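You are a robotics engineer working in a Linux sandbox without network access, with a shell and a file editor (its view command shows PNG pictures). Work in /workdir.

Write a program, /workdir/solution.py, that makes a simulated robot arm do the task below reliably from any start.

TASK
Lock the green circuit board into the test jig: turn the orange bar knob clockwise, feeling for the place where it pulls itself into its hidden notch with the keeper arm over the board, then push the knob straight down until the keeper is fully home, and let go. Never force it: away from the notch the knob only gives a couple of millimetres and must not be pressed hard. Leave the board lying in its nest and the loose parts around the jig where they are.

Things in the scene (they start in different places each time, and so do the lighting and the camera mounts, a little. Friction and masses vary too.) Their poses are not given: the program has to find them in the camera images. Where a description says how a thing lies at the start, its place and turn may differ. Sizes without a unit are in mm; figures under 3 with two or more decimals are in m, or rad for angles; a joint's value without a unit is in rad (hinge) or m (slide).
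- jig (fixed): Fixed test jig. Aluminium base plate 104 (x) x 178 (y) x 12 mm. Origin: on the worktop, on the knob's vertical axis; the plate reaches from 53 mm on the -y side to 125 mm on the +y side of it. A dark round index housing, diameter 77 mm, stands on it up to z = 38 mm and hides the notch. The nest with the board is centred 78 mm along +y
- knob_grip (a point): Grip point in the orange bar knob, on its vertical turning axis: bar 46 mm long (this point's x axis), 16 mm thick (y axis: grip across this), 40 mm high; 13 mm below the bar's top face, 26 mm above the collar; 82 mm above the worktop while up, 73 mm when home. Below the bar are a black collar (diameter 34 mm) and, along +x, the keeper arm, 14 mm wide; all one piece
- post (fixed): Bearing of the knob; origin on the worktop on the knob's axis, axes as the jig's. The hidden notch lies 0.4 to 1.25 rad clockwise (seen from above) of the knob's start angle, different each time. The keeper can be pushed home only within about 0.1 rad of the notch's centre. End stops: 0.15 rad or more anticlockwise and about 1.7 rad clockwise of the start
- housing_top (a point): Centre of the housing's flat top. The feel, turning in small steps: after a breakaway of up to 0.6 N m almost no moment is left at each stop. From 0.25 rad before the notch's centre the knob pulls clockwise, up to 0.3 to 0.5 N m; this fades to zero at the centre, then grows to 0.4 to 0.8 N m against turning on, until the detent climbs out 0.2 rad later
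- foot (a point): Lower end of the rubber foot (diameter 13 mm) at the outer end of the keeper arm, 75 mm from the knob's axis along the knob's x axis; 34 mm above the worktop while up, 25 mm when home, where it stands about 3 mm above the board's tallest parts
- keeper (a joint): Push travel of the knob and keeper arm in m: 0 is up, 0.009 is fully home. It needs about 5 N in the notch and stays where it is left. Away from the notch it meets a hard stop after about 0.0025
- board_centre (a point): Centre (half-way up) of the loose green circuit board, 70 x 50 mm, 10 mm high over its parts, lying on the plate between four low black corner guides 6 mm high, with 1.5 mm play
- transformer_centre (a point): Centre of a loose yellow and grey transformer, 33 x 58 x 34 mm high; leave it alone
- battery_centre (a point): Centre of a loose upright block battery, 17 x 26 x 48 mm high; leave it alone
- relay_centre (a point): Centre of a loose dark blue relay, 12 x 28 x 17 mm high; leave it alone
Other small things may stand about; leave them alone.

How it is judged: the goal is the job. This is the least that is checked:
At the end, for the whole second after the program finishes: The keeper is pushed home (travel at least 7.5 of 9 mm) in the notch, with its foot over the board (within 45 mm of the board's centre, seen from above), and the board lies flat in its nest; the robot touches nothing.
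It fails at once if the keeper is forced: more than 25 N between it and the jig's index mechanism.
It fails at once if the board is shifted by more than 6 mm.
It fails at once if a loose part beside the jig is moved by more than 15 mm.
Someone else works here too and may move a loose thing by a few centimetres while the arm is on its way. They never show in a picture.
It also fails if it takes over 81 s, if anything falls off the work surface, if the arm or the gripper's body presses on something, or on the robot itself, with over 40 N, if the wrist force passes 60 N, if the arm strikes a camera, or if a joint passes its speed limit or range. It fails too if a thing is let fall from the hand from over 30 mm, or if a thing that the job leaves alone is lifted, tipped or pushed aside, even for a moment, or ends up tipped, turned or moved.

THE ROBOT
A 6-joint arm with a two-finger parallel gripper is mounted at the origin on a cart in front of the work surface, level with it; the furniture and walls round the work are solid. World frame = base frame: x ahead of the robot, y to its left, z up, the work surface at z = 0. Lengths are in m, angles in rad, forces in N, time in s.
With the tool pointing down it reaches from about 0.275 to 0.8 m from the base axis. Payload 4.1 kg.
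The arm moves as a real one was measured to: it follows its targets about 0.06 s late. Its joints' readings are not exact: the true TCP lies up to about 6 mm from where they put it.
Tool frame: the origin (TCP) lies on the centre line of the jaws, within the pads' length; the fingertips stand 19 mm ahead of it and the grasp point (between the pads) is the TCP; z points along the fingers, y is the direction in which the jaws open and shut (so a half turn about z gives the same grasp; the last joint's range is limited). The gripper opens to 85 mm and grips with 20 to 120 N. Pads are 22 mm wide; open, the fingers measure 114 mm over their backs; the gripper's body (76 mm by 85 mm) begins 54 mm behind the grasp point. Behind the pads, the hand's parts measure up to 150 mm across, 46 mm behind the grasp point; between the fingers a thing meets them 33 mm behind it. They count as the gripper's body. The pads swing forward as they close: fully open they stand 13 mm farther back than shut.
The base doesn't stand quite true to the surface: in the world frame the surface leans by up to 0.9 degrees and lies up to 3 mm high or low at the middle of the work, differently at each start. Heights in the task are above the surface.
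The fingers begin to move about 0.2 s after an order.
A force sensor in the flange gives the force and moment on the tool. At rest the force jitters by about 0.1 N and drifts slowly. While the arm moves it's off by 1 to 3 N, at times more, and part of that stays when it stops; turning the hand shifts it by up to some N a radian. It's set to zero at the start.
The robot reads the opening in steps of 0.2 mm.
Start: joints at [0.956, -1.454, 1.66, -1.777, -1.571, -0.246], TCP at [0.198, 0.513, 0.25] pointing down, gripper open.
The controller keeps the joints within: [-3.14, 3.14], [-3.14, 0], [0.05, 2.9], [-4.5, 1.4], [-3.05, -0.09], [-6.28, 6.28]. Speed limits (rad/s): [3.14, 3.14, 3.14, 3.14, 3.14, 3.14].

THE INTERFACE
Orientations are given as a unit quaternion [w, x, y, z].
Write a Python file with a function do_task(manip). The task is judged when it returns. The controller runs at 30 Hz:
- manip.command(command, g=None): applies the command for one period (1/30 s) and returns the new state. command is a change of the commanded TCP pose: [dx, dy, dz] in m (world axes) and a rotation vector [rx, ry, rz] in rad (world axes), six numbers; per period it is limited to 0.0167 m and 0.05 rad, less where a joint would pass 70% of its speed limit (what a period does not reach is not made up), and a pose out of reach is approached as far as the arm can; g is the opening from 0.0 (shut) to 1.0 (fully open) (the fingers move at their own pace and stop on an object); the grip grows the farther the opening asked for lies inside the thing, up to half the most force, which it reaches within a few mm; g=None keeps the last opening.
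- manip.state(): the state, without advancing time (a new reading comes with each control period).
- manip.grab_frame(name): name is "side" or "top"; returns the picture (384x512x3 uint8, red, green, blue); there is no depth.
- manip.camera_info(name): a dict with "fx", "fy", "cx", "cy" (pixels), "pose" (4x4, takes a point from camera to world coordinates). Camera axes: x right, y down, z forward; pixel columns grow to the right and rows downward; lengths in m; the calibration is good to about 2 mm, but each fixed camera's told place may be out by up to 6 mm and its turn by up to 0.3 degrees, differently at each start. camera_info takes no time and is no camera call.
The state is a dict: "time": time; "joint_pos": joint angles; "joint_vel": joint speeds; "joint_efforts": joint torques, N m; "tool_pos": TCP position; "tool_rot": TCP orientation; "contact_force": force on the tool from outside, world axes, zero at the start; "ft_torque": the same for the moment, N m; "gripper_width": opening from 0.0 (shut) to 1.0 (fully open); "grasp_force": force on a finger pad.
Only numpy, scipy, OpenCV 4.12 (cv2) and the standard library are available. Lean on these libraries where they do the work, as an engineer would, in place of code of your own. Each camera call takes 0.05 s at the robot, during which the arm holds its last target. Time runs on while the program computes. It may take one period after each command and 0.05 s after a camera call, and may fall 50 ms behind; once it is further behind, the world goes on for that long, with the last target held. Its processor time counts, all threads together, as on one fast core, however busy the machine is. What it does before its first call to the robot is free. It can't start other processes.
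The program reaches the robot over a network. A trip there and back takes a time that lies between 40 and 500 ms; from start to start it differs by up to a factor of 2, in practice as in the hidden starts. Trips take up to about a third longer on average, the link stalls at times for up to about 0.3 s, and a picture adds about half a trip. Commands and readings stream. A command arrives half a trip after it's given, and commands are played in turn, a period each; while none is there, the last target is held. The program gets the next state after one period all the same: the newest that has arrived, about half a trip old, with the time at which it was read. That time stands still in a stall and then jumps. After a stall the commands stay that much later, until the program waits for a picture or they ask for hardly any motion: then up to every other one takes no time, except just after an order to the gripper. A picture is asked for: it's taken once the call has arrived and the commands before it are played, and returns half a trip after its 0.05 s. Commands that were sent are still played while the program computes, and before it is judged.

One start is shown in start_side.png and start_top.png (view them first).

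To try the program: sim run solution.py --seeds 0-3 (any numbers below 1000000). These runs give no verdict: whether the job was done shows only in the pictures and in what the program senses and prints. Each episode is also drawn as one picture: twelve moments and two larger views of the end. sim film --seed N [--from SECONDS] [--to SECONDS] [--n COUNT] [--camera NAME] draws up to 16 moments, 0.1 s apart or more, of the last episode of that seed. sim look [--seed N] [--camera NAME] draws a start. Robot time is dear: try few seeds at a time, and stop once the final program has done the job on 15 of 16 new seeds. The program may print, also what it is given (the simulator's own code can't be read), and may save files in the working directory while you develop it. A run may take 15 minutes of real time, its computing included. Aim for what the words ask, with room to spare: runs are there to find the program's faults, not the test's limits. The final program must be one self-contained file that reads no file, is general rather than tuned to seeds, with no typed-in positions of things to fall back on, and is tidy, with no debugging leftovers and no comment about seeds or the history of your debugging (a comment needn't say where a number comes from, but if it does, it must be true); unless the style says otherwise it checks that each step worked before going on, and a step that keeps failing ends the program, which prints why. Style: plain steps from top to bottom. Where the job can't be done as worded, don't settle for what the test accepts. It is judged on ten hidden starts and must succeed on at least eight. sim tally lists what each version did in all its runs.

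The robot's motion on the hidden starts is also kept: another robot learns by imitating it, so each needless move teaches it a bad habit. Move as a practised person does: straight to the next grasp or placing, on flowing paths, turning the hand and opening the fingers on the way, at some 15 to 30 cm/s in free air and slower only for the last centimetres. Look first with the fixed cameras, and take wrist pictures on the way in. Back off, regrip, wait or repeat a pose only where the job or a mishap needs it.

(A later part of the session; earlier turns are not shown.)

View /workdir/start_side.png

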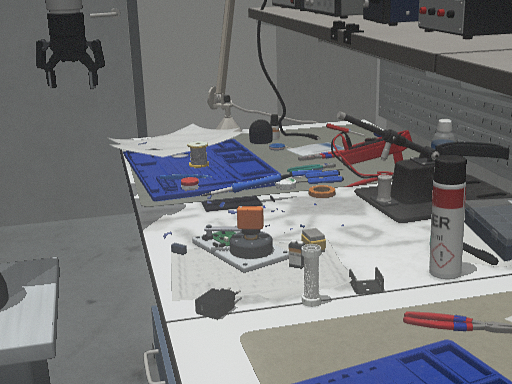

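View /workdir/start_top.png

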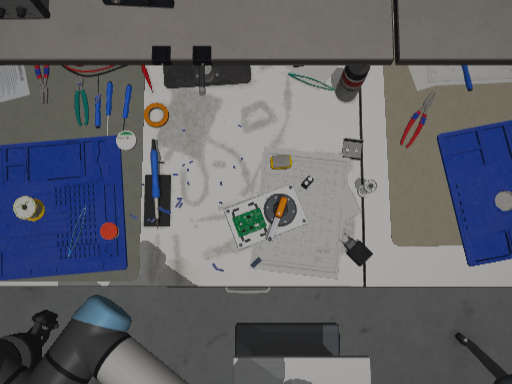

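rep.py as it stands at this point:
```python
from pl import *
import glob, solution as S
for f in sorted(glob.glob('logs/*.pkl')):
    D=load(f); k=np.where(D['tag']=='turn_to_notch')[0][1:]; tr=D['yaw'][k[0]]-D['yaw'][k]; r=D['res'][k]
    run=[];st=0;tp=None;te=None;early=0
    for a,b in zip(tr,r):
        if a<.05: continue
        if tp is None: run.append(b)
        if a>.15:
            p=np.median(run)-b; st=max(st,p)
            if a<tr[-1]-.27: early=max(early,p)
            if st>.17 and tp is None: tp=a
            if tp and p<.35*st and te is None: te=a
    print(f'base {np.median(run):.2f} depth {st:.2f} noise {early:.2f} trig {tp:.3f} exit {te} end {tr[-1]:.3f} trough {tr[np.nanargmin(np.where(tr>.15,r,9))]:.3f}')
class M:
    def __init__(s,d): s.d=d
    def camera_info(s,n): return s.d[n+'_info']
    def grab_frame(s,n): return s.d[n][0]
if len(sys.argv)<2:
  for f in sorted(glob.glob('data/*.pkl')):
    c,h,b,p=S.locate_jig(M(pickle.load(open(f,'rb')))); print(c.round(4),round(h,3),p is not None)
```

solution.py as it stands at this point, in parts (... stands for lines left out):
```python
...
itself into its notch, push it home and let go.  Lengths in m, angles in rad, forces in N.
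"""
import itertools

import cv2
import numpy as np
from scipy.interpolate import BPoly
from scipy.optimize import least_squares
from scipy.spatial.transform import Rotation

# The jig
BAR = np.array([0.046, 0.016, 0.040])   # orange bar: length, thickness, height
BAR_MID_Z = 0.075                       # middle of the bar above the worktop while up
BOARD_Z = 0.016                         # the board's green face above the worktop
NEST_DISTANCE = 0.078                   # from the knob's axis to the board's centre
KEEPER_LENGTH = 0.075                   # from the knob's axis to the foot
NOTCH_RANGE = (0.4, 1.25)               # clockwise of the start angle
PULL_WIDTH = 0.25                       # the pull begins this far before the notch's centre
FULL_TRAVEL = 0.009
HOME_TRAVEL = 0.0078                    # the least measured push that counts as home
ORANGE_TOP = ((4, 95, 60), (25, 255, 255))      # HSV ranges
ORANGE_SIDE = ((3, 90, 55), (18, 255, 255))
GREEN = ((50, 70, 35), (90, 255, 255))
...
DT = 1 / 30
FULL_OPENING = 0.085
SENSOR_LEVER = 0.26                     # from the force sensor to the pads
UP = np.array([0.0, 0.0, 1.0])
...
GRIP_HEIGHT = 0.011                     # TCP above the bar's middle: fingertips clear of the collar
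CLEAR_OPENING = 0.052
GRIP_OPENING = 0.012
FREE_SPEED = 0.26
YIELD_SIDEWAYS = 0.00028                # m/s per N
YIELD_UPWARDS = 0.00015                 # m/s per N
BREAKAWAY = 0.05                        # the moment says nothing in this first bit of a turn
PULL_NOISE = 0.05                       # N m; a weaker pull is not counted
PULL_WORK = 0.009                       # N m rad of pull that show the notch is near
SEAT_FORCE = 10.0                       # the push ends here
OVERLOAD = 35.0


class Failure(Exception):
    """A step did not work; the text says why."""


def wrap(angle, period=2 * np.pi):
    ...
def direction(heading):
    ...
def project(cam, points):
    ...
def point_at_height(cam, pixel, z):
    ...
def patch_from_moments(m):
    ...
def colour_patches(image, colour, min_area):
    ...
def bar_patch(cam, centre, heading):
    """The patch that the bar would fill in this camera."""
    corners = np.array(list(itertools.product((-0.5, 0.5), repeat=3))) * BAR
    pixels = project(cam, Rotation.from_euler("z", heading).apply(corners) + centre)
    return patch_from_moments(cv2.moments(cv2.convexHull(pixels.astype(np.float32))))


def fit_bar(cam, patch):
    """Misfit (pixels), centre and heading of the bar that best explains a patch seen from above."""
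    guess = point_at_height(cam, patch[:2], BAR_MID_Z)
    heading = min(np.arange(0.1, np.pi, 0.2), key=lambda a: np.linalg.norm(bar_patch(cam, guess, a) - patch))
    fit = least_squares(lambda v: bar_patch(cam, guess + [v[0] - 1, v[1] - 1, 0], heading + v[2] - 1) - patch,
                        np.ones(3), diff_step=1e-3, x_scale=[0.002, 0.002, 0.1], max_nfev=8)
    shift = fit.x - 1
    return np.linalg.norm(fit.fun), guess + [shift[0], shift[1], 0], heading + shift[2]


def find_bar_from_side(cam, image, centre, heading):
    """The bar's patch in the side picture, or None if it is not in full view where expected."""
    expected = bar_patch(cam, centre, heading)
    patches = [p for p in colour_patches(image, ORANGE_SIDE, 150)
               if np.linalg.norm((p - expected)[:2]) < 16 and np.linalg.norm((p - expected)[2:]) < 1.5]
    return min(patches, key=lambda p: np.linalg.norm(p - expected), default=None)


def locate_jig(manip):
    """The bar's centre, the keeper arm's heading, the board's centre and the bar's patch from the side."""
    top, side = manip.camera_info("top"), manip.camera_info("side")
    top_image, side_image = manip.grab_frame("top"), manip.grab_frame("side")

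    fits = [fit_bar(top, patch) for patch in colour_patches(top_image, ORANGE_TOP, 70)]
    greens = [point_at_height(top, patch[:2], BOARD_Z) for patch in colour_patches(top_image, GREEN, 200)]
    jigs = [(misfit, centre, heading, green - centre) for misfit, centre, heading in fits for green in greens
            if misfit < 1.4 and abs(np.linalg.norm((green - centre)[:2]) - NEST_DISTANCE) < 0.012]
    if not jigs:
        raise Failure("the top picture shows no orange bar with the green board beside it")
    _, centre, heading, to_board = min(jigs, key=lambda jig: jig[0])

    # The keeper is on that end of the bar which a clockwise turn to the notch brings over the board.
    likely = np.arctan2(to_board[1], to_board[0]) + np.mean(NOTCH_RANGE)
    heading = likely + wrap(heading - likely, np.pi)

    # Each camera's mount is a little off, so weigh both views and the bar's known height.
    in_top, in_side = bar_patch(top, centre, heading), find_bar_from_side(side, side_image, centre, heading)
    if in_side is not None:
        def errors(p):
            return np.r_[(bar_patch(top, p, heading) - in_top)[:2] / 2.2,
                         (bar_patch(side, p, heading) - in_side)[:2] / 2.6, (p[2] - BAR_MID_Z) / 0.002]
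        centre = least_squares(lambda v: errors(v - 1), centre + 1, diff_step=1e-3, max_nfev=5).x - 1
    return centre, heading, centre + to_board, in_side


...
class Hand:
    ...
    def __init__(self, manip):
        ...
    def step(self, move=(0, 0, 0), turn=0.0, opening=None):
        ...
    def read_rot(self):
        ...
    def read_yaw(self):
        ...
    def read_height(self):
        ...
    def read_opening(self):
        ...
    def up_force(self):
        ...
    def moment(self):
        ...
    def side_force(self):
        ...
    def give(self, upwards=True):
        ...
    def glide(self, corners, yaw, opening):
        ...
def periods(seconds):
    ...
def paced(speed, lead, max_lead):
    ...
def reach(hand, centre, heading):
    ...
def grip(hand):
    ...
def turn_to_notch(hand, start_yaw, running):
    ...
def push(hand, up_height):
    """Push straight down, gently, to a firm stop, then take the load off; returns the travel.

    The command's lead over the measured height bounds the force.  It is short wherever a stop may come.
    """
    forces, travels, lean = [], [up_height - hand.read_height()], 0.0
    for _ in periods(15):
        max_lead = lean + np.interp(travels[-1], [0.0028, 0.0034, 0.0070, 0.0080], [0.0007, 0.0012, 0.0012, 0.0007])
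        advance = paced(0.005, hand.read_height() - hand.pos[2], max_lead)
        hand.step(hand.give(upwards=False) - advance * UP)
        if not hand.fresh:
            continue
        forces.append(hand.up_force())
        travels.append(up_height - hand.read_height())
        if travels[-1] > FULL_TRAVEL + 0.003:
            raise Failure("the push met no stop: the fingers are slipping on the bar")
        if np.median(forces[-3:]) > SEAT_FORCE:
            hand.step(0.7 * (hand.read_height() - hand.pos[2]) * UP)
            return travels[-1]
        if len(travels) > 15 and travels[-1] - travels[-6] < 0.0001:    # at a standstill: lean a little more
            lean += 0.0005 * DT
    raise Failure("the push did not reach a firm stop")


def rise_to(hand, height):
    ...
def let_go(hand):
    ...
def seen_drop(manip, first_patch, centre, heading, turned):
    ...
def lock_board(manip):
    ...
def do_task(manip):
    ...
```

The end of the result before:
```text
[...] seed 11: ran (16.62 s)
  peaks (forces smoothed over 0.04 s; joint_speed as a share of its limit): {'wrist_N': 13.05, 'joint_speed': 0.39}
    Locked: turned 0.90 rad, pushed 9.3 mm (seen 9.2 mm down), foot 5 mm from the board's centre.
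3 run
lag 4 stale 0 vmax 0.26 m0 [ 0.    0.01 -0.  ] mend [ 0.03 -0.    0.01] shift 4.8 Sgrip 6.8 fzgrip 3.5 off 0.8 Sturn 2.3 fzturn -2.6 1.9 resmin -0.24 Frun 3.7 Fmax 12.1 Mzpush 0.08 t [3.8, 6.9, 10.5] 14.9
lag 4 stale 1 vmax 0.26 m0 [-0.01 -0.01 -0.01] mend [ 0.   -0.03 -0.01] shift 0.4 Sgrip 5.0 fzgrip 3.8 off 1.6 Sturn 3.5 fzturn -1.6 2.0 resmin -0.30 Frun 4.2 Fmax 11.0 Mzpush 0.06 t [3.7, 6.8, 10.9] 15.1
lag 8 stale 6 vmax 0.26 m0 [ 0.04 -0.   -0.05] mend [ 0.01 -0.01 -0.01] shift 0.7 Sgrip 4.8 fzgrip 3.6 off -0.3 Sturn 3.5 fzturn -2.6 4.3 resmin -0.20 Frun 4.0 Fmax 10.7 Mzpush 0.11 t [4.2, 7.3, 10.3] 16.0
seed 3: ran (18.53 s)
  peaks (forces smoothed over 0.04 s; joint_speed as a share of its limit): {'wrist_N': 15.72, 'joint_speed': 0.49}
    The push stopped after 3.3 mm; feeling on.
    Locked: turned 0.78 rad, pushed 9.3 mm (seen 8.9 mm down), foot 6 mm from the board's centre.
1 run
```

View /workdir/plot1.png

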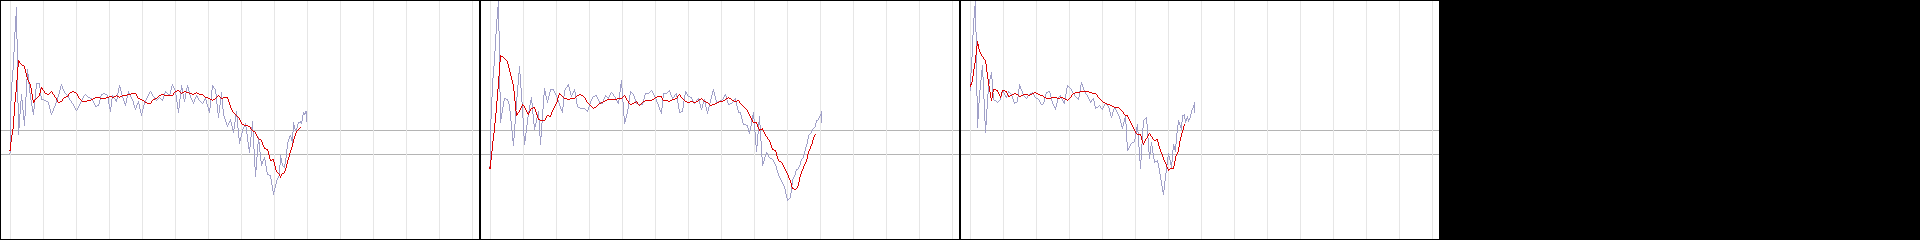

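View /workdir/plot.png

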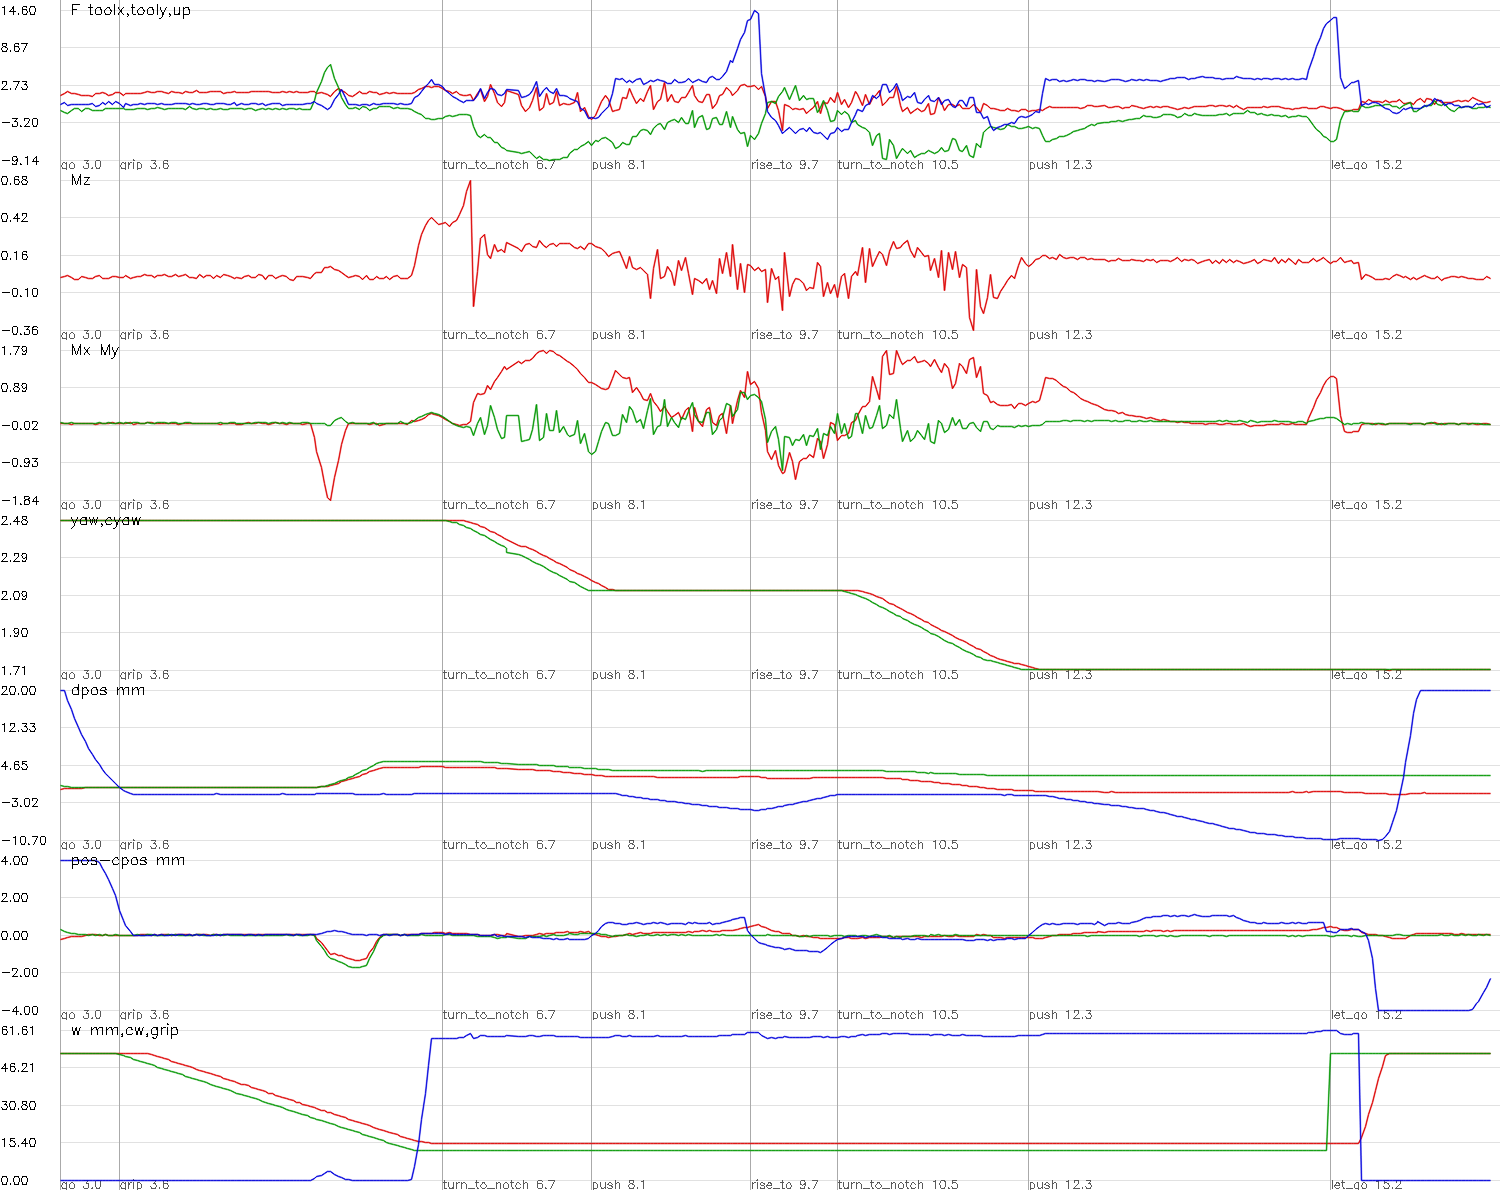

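```bash
cd /workdir; python3 - <<'E'
s=open('solution.py').read()
s=s.replace("[0.0028, 0.0034, 0.0070, 0.0080]","[0.0036, 0.0042, 0.0070, 0.0080]")
s=s.replace("import least_squares","import approx_fprime, least_squares")
a=s.index("def fit_bar("); b=s.index("def find_bar_from_side(")
s=s[:a]+'''def best_fit(errors, guess):
    """Least squares with a difference step coarse enough for single-precision outlines."""
    return least_squares(errors, guess, jac=lambda v: approx_fprime(v, errors, 1e-3), method="lm", max_nfev=6)


def fit_bar(cam, patch):
    """Misfit (pixels), centre and heading of the bar that best explains a patch seen from above."""
    guess = point_at_height(cam, patch[:2], BAR_MID_Z)
    heading = min(np.arange(0, np.pi, 0.2), key=lambda a: np.linalg.norm(bar_patch(cam, guess, a) - patch))
    fit = best_fit(lambda v: bar_patch(cam, [v[0], v[1], BAR_MID_Z], v[2]) - patch, [guess[0], guess[1], heading])
    return np.linalg.norm(fit.fun), np.r_[fit.x[:2], BAR_MID_Z], fit.x[2]


'''+s[b:]
s=s.replace("centre = least_squares(lambda v: errors(v - 1), centre + 1, diff_step=1e-3, max_nfev=5).x - 1","centre = best_fit(errors, centre).x")
s=s.replace("SEAT_FORCE = 10.0                       # the push ends here\nOVERLOAD = 35.0","SEAT_FORCE = 10.0                       # the push ends here\nOVERLOAD = 35.0                         # the program ends here")
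open('solution.py','w').write(s)
E
time python3 rep.py | tail -12; sim run solution.py --seeds 100-107 | grep -v -e printed
```

```text
base 0.15 depth 0.55 noise 0.02 trig 0.515 exit 0.6458639892162614 end 0.646 trough 0.591
base 0.15 depth 0.44 noise 0.03 trig 0.930 exit 1.0846559853394548 end 1.085 trough 1.021
base 0.13 depth 0.48 noise 0.06 trig 0.673 exit 0.8599800110708713 end 0.865 trough 0.776
base 0.18 depth 0.30 noise 0.03 trig 0.599 exit None end 0.748 trough 0.714
base 0.17 depth 0.52 noise 0.01 trig 0.529 exit None end 0.670 trough 0.610
base 0.20 depth 0.40 noise 0.16 trig 0.818 exit None end 0.973 trough 0.917
base 0.17 depth 0.49 noise 0.02 trig 0.725 exit None end 0.878 trough 0.805
base 0.17 depth 0.48 noise 0.07 trig 0.594 exit None end 0.747 trough 0.682
base 0.14 depth 0.48 noise 0.02 trig 0.612 exit None end 0.759 trough 0.686
base 0.16 depth 0.40 noise 0.03 trig 0.743 exit None end 0.879 trough 0.820
base 0.14 depth 0.44 noise 0.06 trig 0.836 exit None end 0.986 trough 0.922
base 0.17 depth 0.37 noise 0.03 trig 0.508 exit None end 0.649 trough 0.602
seed 100: ran (17.46 s)
  peaks (forces smoothed over 0.04 s; joint_speed as a share of its limit): {'wrist_N': 10.61, 'joint_speed': 0.35}
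    Locked: turned 0.89 rad, pushed 9.1 mm (seen 9.1 mm down), foot 9 mm from the board's centre.
seed 101: ran (16.92 s)
  peaks (forces smoothed over 0.04 s; joint_speed as a share of its limit): {'wrist_N': 12.77, 'joint_speed': 0.47}
    Locked: turned 0.96 rad, pushed 9.3 mm (seen 8.9 mm down), foot 8 mm from the board's centre.
seed 102: ran (18.2 s)
  peaks (forces smoothed over 0.04 s; joint_speed as a share of its limit): {'wrist_N': 10.97, 'joint_speed': 0.4}
    Locked: turned 0.80 rad, pushed 9.1 mm (seen 8.8 mm down), foot 7 mm from the board's centre.
seed 103: ran (17.53 s)
  peaks (forces smoothed over 0.04 s; joint_speed as a share of its limit): {'wrist_N': 10.88, 'joint_speed': 0.18}
    Locked: turned 0.79 rad, pushed 9.2 mm (seen 9.5 mm down), foot 15 mm from the board's centre.
seed 104: ran (16.43 s)
  peaks (forces smoothed over 0.04 s; joint_speed as a share of its limit): {'wrist_N': 12.8, 'joint_speed': 0.4}
    Locked: turned 0.72 rad, pushed 9.3 mm (seen 9.7 mm down), foot 10 mm from the board's centre.
seed 105: ran (16.33 s)
  peaks (forces smoothed over 0.04 s; joint_speed as a share of its limit): {'wrist_N': 10.67, 'joint_speed': 0.47}
    Locked: turned 0.64 rad, pushed 9.1 mm (seen 9.9 mm down), foot 22 mm from the board's centre.
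seed 106: ran (17.1 s)
  peaks (forces smoothed over 0.04 s; joint_speed as a share of its limit): {'wrist_N': 14.35, 'joint_speed': 0.47}
    Locked: turned 0.56 rad, pushed 9.3 mm (seen 9.2 mm down), foot 34 mm from the board's centre.
seed 107: ran (18.68 s)
  peaks (forces smoothed over 0.04 s; joint_speed as a share of its limit): {'wrist_N': 14.27, 'joint_speed': 0.54}
    Locked: turned 1.05 rad, pushed 9.2 mm (seen 9.1 mm down), foot 13 mm from the board's centre.
seed 100 drawn, picture: /workdir/pics/film_34_100.png
seed 101 drawn, picture: /workdir/pics/film_34_101.png
seed 102 drawn, picture: /workdir/pics/film_34_102.png
seed 103 drawn, picture: /workdir/pics/film_34_103.png
seed 104 drawn, picture: /workdir/pics/film_34_104.png
seed 105 drawn, picture: /workdir/pics/film_34_105.png
seed 106 drawn, picture: /workdir/pics/film_34_106.png
seed 107 drawn, picture: /workdir/pics/film_34_107.png
8 run
Traceback (most recent call last):
  File "/workdir/rep.py", line 14, in <module>
    print(f'base {np.median(run):.2f} depth {st:.2f} noise {early:.2f} trig {tp:.3f} exit {te} end {tr[-1]:.3f} trough {tr[np.nanargmin(np.where(tr>.15,r,9))]:.3f}')
                                                                            ^^^^^^^^
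TypeError: unsupported format string passed to NoneType.__format__

real	0m0.687s
user	0m1.233s
sys	0m0.076s
```

View /workdir/pics/film_34_106.png

```bash
cd /workdir; sim run solution.py --seeds 108-115 | grep -v -e printed; python3 - <<'E'
import cv2,glob,numpy as np
t=[]
for s in range(100,116):
    im=cv2.imread(glob.glob(f'/workdir/pics/film_*_{s}.png')[0]); t.append(cv2.resize(im[810:1010,780:1040],None,fx=1.8,fy=1.8,interpolation=cv2.INTER_CUBIC))
cv2.imwrite('/workdir/ends.png',np.vstack([np.hstack(t[i:i+4]) for i in range(0,16,4)]))
E
sim tally; cat solution.py
```

View /workdir/ends.png

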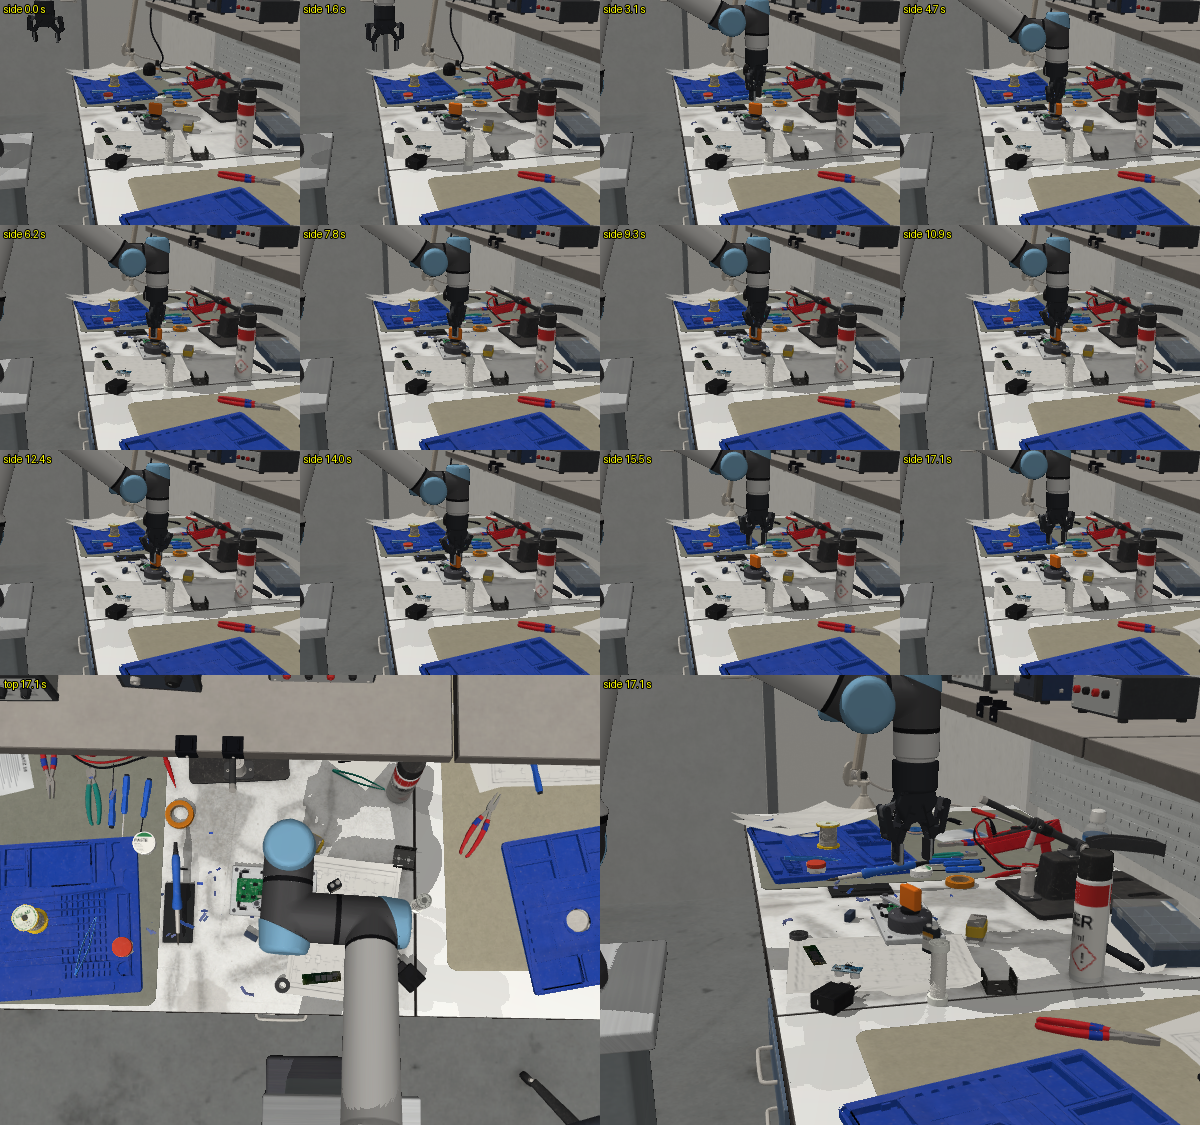

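```text
seed 108: ran (16.52 s)
  peaks (forces smoothed over 0.04 s; joint_speed as a share of its limit): {'wrist_N': 14.36, 'joint_speed': 0.45}
    Locked: turned 0.97 rad, pushed 9.3 mm (seen 9.6 mm down), foot 4 mm from the board's centre.
seed 109: ran (14.63 s)
  peaks (forces smoothed over 0.04 s; joint_speed as a share of its limit): {'wrist_N': 12.8, 'joint_speed': 0.42}
    Locked: turned 0.44 rad, pushed 9.3 mm (seen 9.1 mm down), foot 30 mm from the board's centre.
seed 110: ran (16.66 s)
  peaks (forces smoothed over 0.04 s; joint_speed as a share of its limit): {'wrist_N': 12.06, 'joint_speed': 0.46}
    Locked: turned 0.89 rad, pushed 9.4 mm (seen 9.3 mm down), foot 5 mm from the board's centre.
seed 111: ran (18.13 s)
  peaks (forces smoothed over 0.04 s; joint_speed as a share of its limit): {'wrist_N': 10.41, 'joint_speed': 0.44}
    Locked: turned 1.00 rad, pushed 9.3 mm (seen 9.4 mm down), foot 12 mm from the board's centre.
seed 112: ran (14.81 s)
  peaks (forces smoothed over 0.04 s; joint_speed as a share of its limit): {'wrist_N': 11.74, 'joint_speed': 0.39}
    Locked: turned 0.55 rad, pushed 9.1 mm (seen 9.4 mm down), foot 33 mm from the board's centre.
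seed 113: ran (15.52 s)
  peaks (forces smoothed over 0.04 s; joint_speed as a share of its limit): {'wrist_N': 11.66, 'joint_speed': 0.49}
    Locked: turned 0.60 rad, pushed 9.2 mm (seen 9.4 mm down), foot 29 mm from the board's centre.
seed 114: ran (16.73 s)
  peaks (forces smoothed over 0.04 s; joint_speed as a share of its limit): {'wrist_N': 11.2, 'joint_speed': 0.52}
    Locked: turned 0.71 rad, pushed 9.3 mm (seen 9.5 mm down), foot 21 mm from the board's centre.
seed 115: ran (16.94 s)
  peaks (forces smoothed over 0.04 s; joint_speed as a share of its limit): {'wrist_N': 10.81, 'joint_speed': 0.48}
    Locked: turned 0.41 rad, pushed 9.3 mm (seen 9.5 mm down), foot 33 mm from the board's centre.
seed 108 drawn, picture: /workdir/pics/film_42_108.png
seed 109 drawn, picture: /workdir/pics/film_42_109.png
seed 110 drawn, picture: /workdir/pics/film_42_110.png
seed 111 drawn, picture: /workdir/pics/film_42_111.png
seed 112 drawn, picture: /workdir/pics/film_42_112.png
seed 113 drawn, picture: /workdir/pics/film_42_113.png
seed 114 drawn, picture: /workdir/pics/film_42_114.png
seed 115 drawn, picture: /workdir/pics/film_42_115.png
8 run
version 1, grab.py: 2 runs, on seeds 0-1; peak wrist force 0 N, highest fall 0 mm, largest shift of a thing to be left alone 0 mm
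version 2, grab.py: 10 runs, on seeds 2-11; peak wrist force 0 N, highest fall 0 mm, largest shift of a thing to be left alone 0 mm
version 3, e1.py: 1 runs, on seeds 1; peak wrist force 9 N, highest fall 0 mm, largest shift of a thing to be left alone 0 mm
version 4, dev.py: 1 runs, on seeds 8; peak wrist force 14 N, highest fall 0 mm, largest shift of a thing to be left alone 0 mm
version 5, dev.py: 4 runs, on seeds 0-3; peak wrist force 16 N, highest fall 0 mm, largest shift of a thing to be left alone 0 mm
version 6, dev.py: 4 runs, on seeds 4-7; peak wrist force 18 N, highest fall 0 mm, largest shift of a thing to be left alone 0 mm
version 7, dev.py: 3 runs, on seeds 9-11; peak wrist force 13 N, highest fall 0 mm, largest shift of a thing to be left alone 0 mm
version 8, dev2.py: 1 runs, on seeds 3; peak wrist force 16 N, highest fall 0 mm, largest shift of a thing to be left alone 0 mm
version 9, solution.py as it stands: 16 runs, on seeds 100-115; peak wrist force 14 N, highest fall 0 mm, largest shift of a thing to be left alone 0 mm
"""Lock the circuit board into the test jig.

Find the orange knob with the fixed cameras, grip it, turn it clockwise until it is felt to pull
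itself into its notch, push it home and let go.  Lengths in m, angles in rad, forces in N.
"""
import itertools

import cv2
import numpy as np
from scipy.interpolate import BPoly
from scipy.optimize import approx_fprime, least_squares
from scipy.spatial.transform import Rotation

# The jig
BAR = np.array([0.046, 0.016, 0.040])   # orange bar: length, thickness, height
BAR_MID_Z = 0.075                       # middle of the bar above the worktop while up
BOARD_Z = 0.016                         # the board's green face above the worktop
NEST_DISTANCE = 0.078                   # from the knob's axis to the board's centre
KEEPER_LENGTH = 0.075                   # from the knob's axis to the foot
NOTCH_RANGE = (0.4, 1.25)               # clockwise of the start angle
PULL_WIDTH = 0.25                       # the pull begins this far before the notch's centre
FULL_TRAVEL = 0.009
HOME_TRAVEL = 0.0078                    # the least measured push that counts as home
ORANGE_TOP = ((4, 95, 60), (25, 255, 255))      # HSV ranges
ORANGE_SIDE = ((3, 90, 55), (18, 255, 255))
GREEN = ((50, 70, 35), (90, 255, 255))

# The robot
DT = 1 / 30
FULL_OPENING = 0.085
SENSOR_LEVER = 0.26                     # from the force sensor to the pads
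UP = np.array([0.0, 0.0, 1.0])

# The motion
GRIP_HEIGHT = 0.011                     # TCP above the bar's middle: fingertips clear of the collar
CLEAR_OPENING = 0.052
GRIP_OPENING = 0.012
FREE_SPEED = 0.26
YIELD_SIDEWAYS = 0.00028                # m/s per N
YIELD_UPWARDS = 0.00015                 # m/s per N
BREAKAWAY = 0.05                        # the moment says nothing in this first bit of a turn
PULL_NOISE = 0.05                       # N m; a weaker pull is not counted
PULL_WORK = 0.009                       # N m rad of pull that show the notch is near
SEAT_FORCE = 10.0                       # the push ends here
OVERLOAD = 35.0                         # the program ends here


class Failure(Exception):
    """A step did not work; the text says why."""


def wrap(angle, period=2 * np.pi):
    return (angle + period / 2) % period - period / 2


def direction(heading):
    return np.array([np.cos(heading), np.sin(heading), 0.0])


# ---------------------------------------------------------------- seeing

def project(cam, points):
    local = (points - cam["pose"][:3, 3]) @ cam["pose"][:3, :3]
    return local[:, :2] / local[:, 2:] * [cam["fx"], cam["fy"]] + [cam["cx"], cam["cy"]]


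def point_at_height(cam, pixel, z):
    eye = cam["pose"][:3, 3]
    ray = cam["pose"][:3, :3] @ [(pixel[0] - cam["cx"]) / cam["fx"], (pixel[1] - cam["cy"]) / cam["fy"], 1]
    return eye + ray * (z - eye[2]) / ray[2]


def patch_from_moments(m):
    """A patch as six numbers in pixels: its centroid and the square root of its covariance."""
    variances, axes = np.linalg.eigh(np.array([[m["mu20"], m["mu11"]], [m["mu11"], m["mu02"]]]) / m["m00"])
    spread = axes * np.sqrt(np.abs(variances)) @ axes.T
    return np.r_[m["m10"] / m["m00"], m["m01"] / m["m00"], spread.ravel()]


def colour_patches(image, colour, min_area):
    mask = cv2.inRange(cv2.cvtColor(image, cv2.COLOR_RGB2HSV), *colour)
    outlines, _ = cv2.findContours(mask, cv2.RETR_EXTERNAL, cv2.CHAIN_APPROX_SIMPLE)
    filled = (cv2.drawContours(np.zeros_like(mask), [outline], 0, 1, cv2.FILLED)
              for outline in outlines if cv2.contourArea(outline) >= min_area)
    return [patch_from_moments(cv2.moments(shape, binaryImage=True)) for shape in filled]


def bar_patch(cam, centre, heading):
    """The patch that the bar would fill in this camera."""
    corners = np.array(list(itertools.product((-0.5, 0.5), repeat=3))) * BAR
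    pixels = project(cam, Rotation.from_euler("z", heading).apply(corners) + centre)
    return patch_from_moments(cv2.moments(cv2.convexHull(pixels.astype(np.float32))))


def best_fit(errors, guess):
    """Least squares with a difference step coarse enough for single-precision outlines."""
    return least_squares(errors, guess, jac=lambda v: approx_fprime(v, errors, 1e-3), method="lm", max_nfev=6)


def fit_bar(cam, patch):
    """Misfit (pixels), centre and heading of the bar that best explains a patch seen from above."""
    guess = point_at_height(cam, patch[:2], BAR_MID_Z)
    heading = min(np.arange(0, np.pi, 0.2), key=lambda a: np.linalg.norm(bar_patch(cam, guess, a) - patch))
    fit = best_fit(lambda v: bar_patch(cam, [v[0], v[1], BAR_MID_Z], v[2]) - patch, [guess[0], guess[1], heading])
    return np.linalg.norm(fit.fun), np.r_[fit.x[:2], BAR_MID_Z], fit.x[2]


def find_bar_from_side(cam, image, centre, heading):
    """The bar's patch in the side picture, or None if it is not in full view where expected."""
    expected = bar_patch(cam, centre, heading)
    patches = [p for p in colour_patches(image, ORANGE_SIDE, 150)
               if np.linalg.norm((p - expected)[:2]) < 16 and np.linalg.norm((p - expected)[2:]) < 1.5]
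    return min(patches, key=lambda p: np.linalg.norm(p - expected), default=None)


def locate_jig(manip):
    """The bar's centre, the keeper arm's heading, the board's centre and the bar's patch from the side."""
    top, side = manip.camera_info("top"), manip.camera_info("side")
    top_image, side_image = manip.grab_frame("top"), manip.grab_frame("side")

    fits = [fit_bar(top, patch) for patch in colour_patches(top_image, ORANGE_TOP, 70)]
    greens = [point_at_height(top, patch[:2], BOARD_Z) for patch in colour_patches(top_image, GREEN, 200)]
    jigs = [(misfit, centre, heading, green - centre) for misfit, centre, heading in fits for green in greens
            if misfit < 1.4 and abs(np.linalg.norm((green - centre)[:2]) - NEST_DISTANCE) < 0.012]
    if not jigs:
        raise Failure("the top picture shows no orange bar with the green board beside it")
    _, centre, heading, to_board = min(jigs, key=lambda jig: jig[0])

    # The keeper is on that end of the bar which a clockwise turn to the notch brings over the board.
    likely = np.arctan2(to_board[1], to_board[0]) + np.mean(NOTCH_RANGE)
    heading = likely + wrap(heading - likely, np.pi)

    # Each camera's mount is a little off, so weigh both views and the bar's known height.
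    in_top, in_side = bar_patch(top, centre, heading), find_bar_from_side(side, side_image, centre, heading)
    if in_side is not None:
        def errors(p):
            return np.r_[(bar_patch(top, p, heading) - in_top)[:2] / 2.2,
                         (bar_patch(side, p, heading) - in_side)[:2] / 2.6, (p[2] - BAR_MID_Z) / 0.002]
        centre = best_fit(errors, centre).x
    return centre, heading, centre + to_board, in_side


# ---------------------------------------------------------------- moving and feeling

class Hand:
    """The tool, pointing down: its commanded position, yaw and opening, and its latest readings."""

    def __init__(self, manip):
        self.manip = manip
        self.state = manip.state()
        self.fresh = False
        self.pos, self.rot = np.array(self.state["tool_pos"]), self.read_rot()
        self.yaw = self.rot.as_euler("xyz")[2]
        self.opening = self.read_opening()
        self.force_zero, self.moment_zero = np.zeros(3), np.zeros(3)

    def step(self, move=(0, 0, 0), turn=0.0, opening=None):
        """Command one period: a move, an anticlockwise turn and, if given, a new opening."""
        self.pos, self.yaw = self.pos + move, self.yaw + turn
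        rot = Rotation.from_euler("xz", [np.pi, self.yaw])
        command, self.rot = np.r_[move, (rot * self.rot.inv()).as_rotvec()], rot
        order = None
        if opening is not None and opening != self.opening:
            self.opening, order = opening, opening / FULL_OPENING
        before = self.state["time"]
        self.state = self.manip.command(command, order)
        self.fresh = self.state["time"] > before
        if max(np.linalg.norm(self.side_force()), abs(self.up_force())) > OVERLOAD:
            raise Failure("the hand met a force of over %.0f N" % OVERLOAD)

    def read_rot(self):
        return Rotation.from_quat(np.roll(self.state["tool_rot"], -1))

    def read_yaw(self):
        return self.yaw + wrap(self.read_rot().as_euler("xyz")[2] - self.yaw)

    def read_height(self):
        return self.state["tool_pos"][2]

    def read_opening(self):
        return self.state["gripper_width"] * FULL_OPENING

    def up_force(self):
        return self.state["contact_force"][2] - self.force_zero[2]

    def moment(self):
        return self.state["ft_torque"] - self.moment_zero

    def side_force(self):
        """Level force on the pads, from the tilting moments: they drift less than the force as the hand turns."""
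        return np.cross(UP, self.moment()) / SENSOR_LEVER

    def give(self, upwards=True):
        """This period's move that yields to the force on the hand; none while the readings stall."""
        speed = YIELD_SIDEWAYS * self.side_force() + upwards * YIELD_UPWARDS * self.up_force() * UP
        return speed * DT * self.fresh

    def glide(self, corners, yaw, opening):
        """Follow a smooth curve drawn towards the corners; turn and set the opening early on the way."""
        path = BPoly(np.array([self.pos, *corners])[:, None], [0, 1])(np.linspace(0, 1, 400))
        along = np.r_[0, np.cumsum(np.linalg.norm(np.diff(path, axis=0), axis=1))]
        left = along[-1] - along
        speed = np.minimum.reduce([np.sqrt(1.2 * along), np.sqrt(0.7 * left), 0.015 + 2.5 * left])
        speed = np.minimum(speed, FREE_SPEED)
        times = np.r_[0, np.cumsum(2 * np.diff(along) / (speed[1:] + speed[:-1]))]
        first_yaw, first_opening = self.yaw, self.opening
        for t in np.linspace(0, times[-1], int(times[-1] / DT) + 2)[1:]:
            share = 0.5 - 0.5 * np.cos(np.pi * min(1, t / (0.65 * times[-1])))
            target = np.array([np.interp(t, times, axis) for axis in path.T])
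            self.step(target - self.pos, first_yaw + share * (yaw - first_yaw) - self.yaw,
                      first_opening + share * (opening - first_opening))


def periods(seconds):
    return range(round(seconds / DT))


def paced(speed, lead, max_lead):
    """One period's advance, cut so that the command stays within max_lead of the last reading."""
    return np.clip(max_lead - lead, 0, speed * DT)


# ---------------------------------------------------------------- the steps

def reach(hand, centre, heading):
    """One flowing move that ends straight down, with the fingers astride the bar."""
    goal = centre + GRIP_HEIGHT * UP
    midway = np.r_[(hand.pos[:2] + goal[:2]) / 2, hand.pos[2]]
    yaw = hand.yaw + wrap(heading - hand.yaw, np.pi)
    hand.glide([midway, goal + 0.14 * UP, goal + 0.08 * UP, goal], yaw, CLEAR_OPENING)


def grip(hand):
    """Close on the bar; the pad that touches first tells how far to shift to be centred on it."""
    closing = 0.014
    across = direction(hand.yaw + np.pi / 2)
    untouched, shift, held = [], None, 0
    for _ in periods(12):
        pad_force = hand.state["grasp_force"]
        move = np.zeros(3)
        if shift is None and pad_force < 0.5:
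            untouched.append(np.r_[hand.state["contact_force"], hand.state["ft_torque"]])
            hand.force_zero, hand.moment_zero = np.split(np.median(untouched[-20:], axis=0), 2)
        elif shift is None:
            shift = np.sign(hand.side_force() @ across) * max(0, hand.read_opening() - BAR[1]) / 2
        if shift:
            part = np.clip(shift, -closing * DT, closing * DT)
            shift, move = shift - part, part * across
        elif pad_force > 20:
            move = hand.give()
        advance = paced(closing, hand.read_opening() - hand.opening, 0.0065)
        hand.step(move, opening=max(GRIP_OPENING, hand.opening - advance))
        held += pad_force > 30
        if held >= 4:
            break
    if held < 4 or abs(hand.read_opening() - BAR[1]) > 0.003:
        raise Failure("the fingers did not close on the bar (opening %.1f mm)" % (1000 * hand.read_opening()))


def turn_to_notch(hand, start_yaw, running):
    """Turn clockwise until the knob pulls, then on slowly until the pull has faded.

    The pull is a dip below the knob's running friction, whose readings are gathered in `running`.
    It is summed over the angle turned, so that neither chatter nor a pause is taken for it.
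    """
    began = turned = start_yaw - hand.read_yaw()
    off_axis = 0.0                          # the knob's axis from the TCP, along the bar
    speed, work, strongest, pulled, moments = 0.0, 0.0, 0.0, False, []
    for _ in periods(25):
        wanted, max_lead = (0.14, 0.06) if pulled else (0.28, 0.08)
        speed += np.clip(wanted - speed, -0.03, 0.03)
        turn = paced(speed, hand.read_yaw() - hand.yaw, max_lead)
        across = direction(hand.yaw + np.pi / 2)
        hand.step(hand.give() + off_axis * turn * across, -turn)
        if not hand.fresh:
            continue

        # Turning about the wrong point loads the pads sideways: learn the true axis from that.
        drag = hand.side_force() @ across
        off_axis = np.clip(off_axis + 0.0035 * drag * turn, -0.02, 0.02)
        moments.append(hand.moment()[2] - off_axis * drag)
        resistance = np.mean(moments[-5:])
        before, turned = turned, start_yaw - hand.read_yaw()
        if resistance > 1.2:
            raise Failure("the knob resists turning with %.1f N m" % resistance)
        if turned > NOTCH_RANGE[1] + 0.15:
            break
        if turned - began < BREAKAWAY:
            continue

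        if not pulled:
            running.append(moments[-1])
        if turned > NOTCH_RANGE[0] - PULL_WIDTH:
            pull = np.median(running) - resistance
            work = max(0.0, work + (pull - PULL_NOISE) * min(turned - before, 0.03))
            strongest = max(strongest, pull) if work else 0.0
            pulled = pulled or work > PULL_WORK
            if pulled and pull < 0.35 * strongest:      # the hand's lag carries it on to the centre
                return
    raise Failure("felt no notch in %.2f rad of turning" % turned)


def push(hand, up_height):
    """Push straight down, gently, to a firm stop, then take the load off; returns the travel.

    The command's lead over the measured height bounds the force.  It is short wherever a stop may come.
    """
    forces, travels, lean = [], [up_height - hand.read_height()], 0.0
    for _ in periods(15):
        max_lead = lean + np.interp(travels[-1], [0.0036, 0.0042, 0.0070, 0.0080], [0.0007, 0.0012, 0.0012, 0.0007])
        advance = paced(0.005, hand.read_height() - hand.pos[2], max_lead)
        hand.step(hand.give(upwards=False) - advance * UP)
        if not hand.fresh:
            continue
        forces.append(hand.up_force())
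        travels.append(up_height - hand.read_height())
        if travels[-1] > FULL_TRAVEL + 0.003:
            raise Failure("the push met no stop: the fingers are slipping on the bar")
        if np.median(forces[-3:]) > SEAT_FORCE:
            hand.step(0.7 * (hand.read_height() - hand.pos[2]) * UP)
            return travels[-1]
        if len(travels) > 15 and travels[-1] - travels[-6] < 0.0001:    # at a standstill: lean a little more
            lean += 0.0005 * DT
    raise Failure("the push did not reach a firm stop")


def rise_to(hand, height):
    """Bring the gripped knob back up after a push beside the notch."""
    for _ in periods(3):
        if hand.read_height() > height - 0.0004:
            return
        hand.step(hand.give(upwards=False) + np.clip(height - hand.pos[2], 0, 0.005 * DT) * UP)
    raise Failure("the knob did not come back up")


def let_go(hand):
    """Open the fingers and rise clear of the bar."""
    for _ in periods(3):
        hand.step(opening=CLEAR_OPENING)
        if hand.read_opening() > BAR[1] + 0.004:
            hand.glide([hand.pos + 0.07 * UP], hand.yaw, CLEAR_OPENING)
            return
    raise Failure("the fingers did not open")


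def seen_drop(manip, first_patch, centre, heading, turned):
    """How much lower the side camera sees the bar than at the start, or None if it is hidden."""
    side = manip.camera_info("side")
    image = manip.grab_frame("side")
    patch = find_bar_from_side(side, image, centre - FULL_TRAVEL * UP, heading - turned)
    if patch is None or first_patch is None:
        return None
    first_row = bar_patch(side, centre, heading)[1]
    up_row, home_row = (bar_patch(side, centre - drop * UP, heading - turned)[1] for drop in (0, FULL_TRAVEL))
    return FULL_TRAVEL * ((patch[1] - first_patch[1]) - (up_row - first_row)) / (home_row - up_row)


def lock_board(manip):
    hand = Hand(manip)

    # 1. Look.
    centre, heading, board, first_patch = locate_jig(manip)

    # 2. Take hold of the bar.
    reach(hand, centre, heading)
    grip(hand)
    start_yaw, up_height = hand.read_yaw(), hand.read_height()

    # 3. Turn into the notch and push home; if the push stops short, come up and feel on.
    running = []
    for _ in range(3):
        turn_to_notch(hand, start_yaw, running)
        travel = push(hand, up_height)
        if travel > HOME_TRAVEL:
            break
        print("The push stopped after %.1f mm; feeling on." % (1000 * travel))
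        rise_to(hand, up_height)
    else:
        raise Failure("the keeper would not go home in three tries")
    turned = start_yaw - hand.read_yaw()

    # 4. Let go.
    let_go(hand)

    # 5. Check the result.
    foot = centre + KEEPER_LENGTH * direction(heading - turned)
    foot_offset = np.linalg.norm((foot - board)[:2])
    if foot_offset > 0.045:
        raise Failure("the keeper is home, but its foot is %.0f mm from the board's centre" % (1000 * foot_offset))
    drop = seen_drop(manip, first_patch, centre, heading, turned)
    if drop is not None and drop < 0.006:
        raise Failure("after letting go the knob is seen only %.1f mm down" % (1000 * drop))
    print("Locked: turned %.2f rad, pushed %.1f mm (%s), foot %.0f mm from the board's centre."
          % (turned, 1000 * travel, "not seen" if drop is None else "seen %.1f mm down" % (1000 * drop),
             1000 * foot_offset))


def do_task(manip):
    try:
        lock_board(manip)
    except Failure as why:
        print("Stopped:", why)
```

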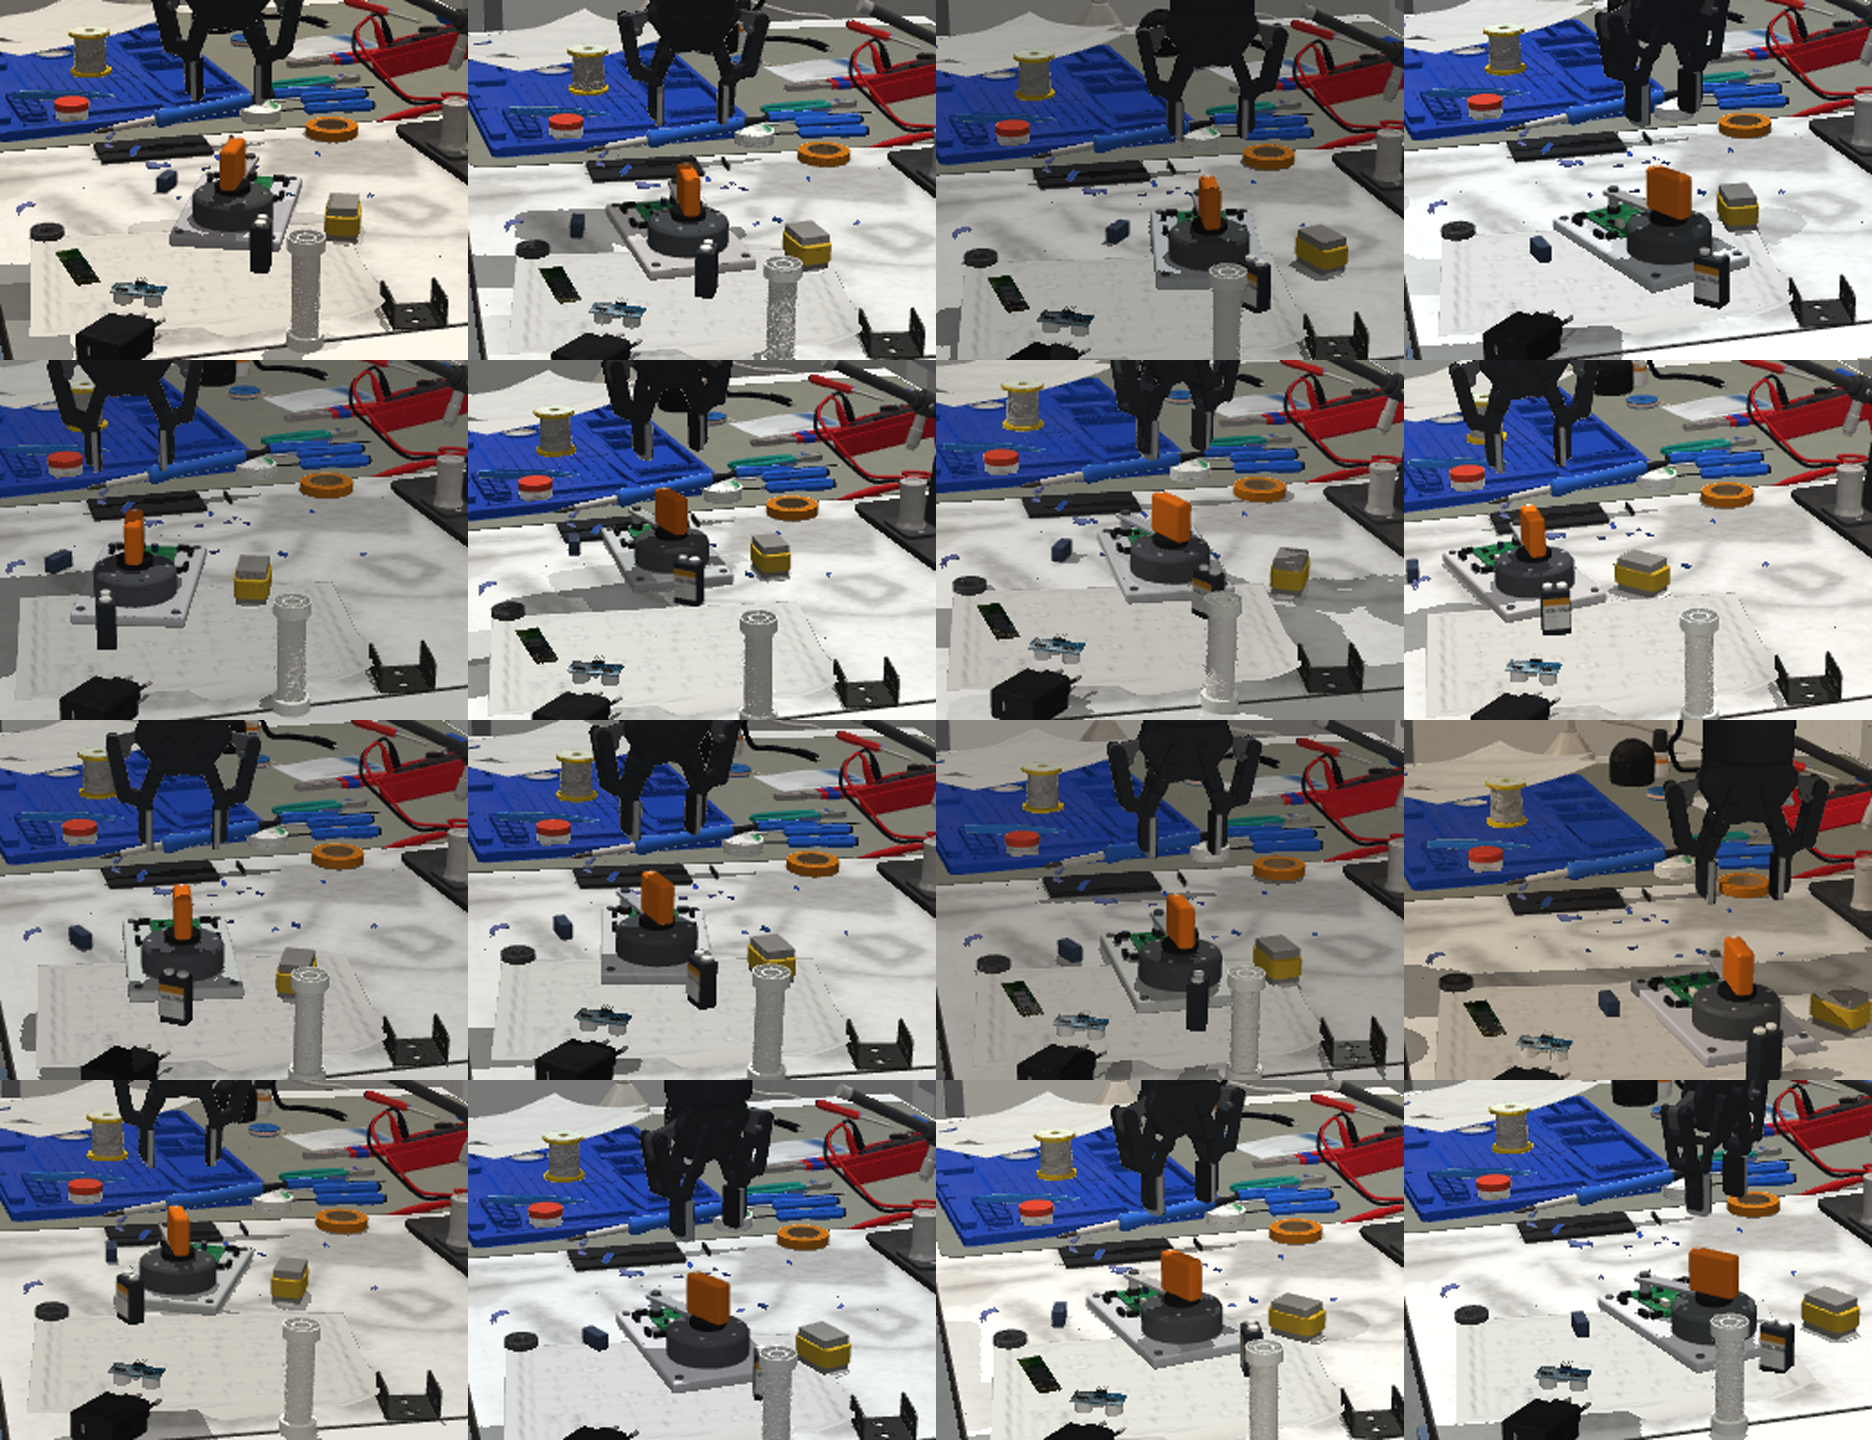

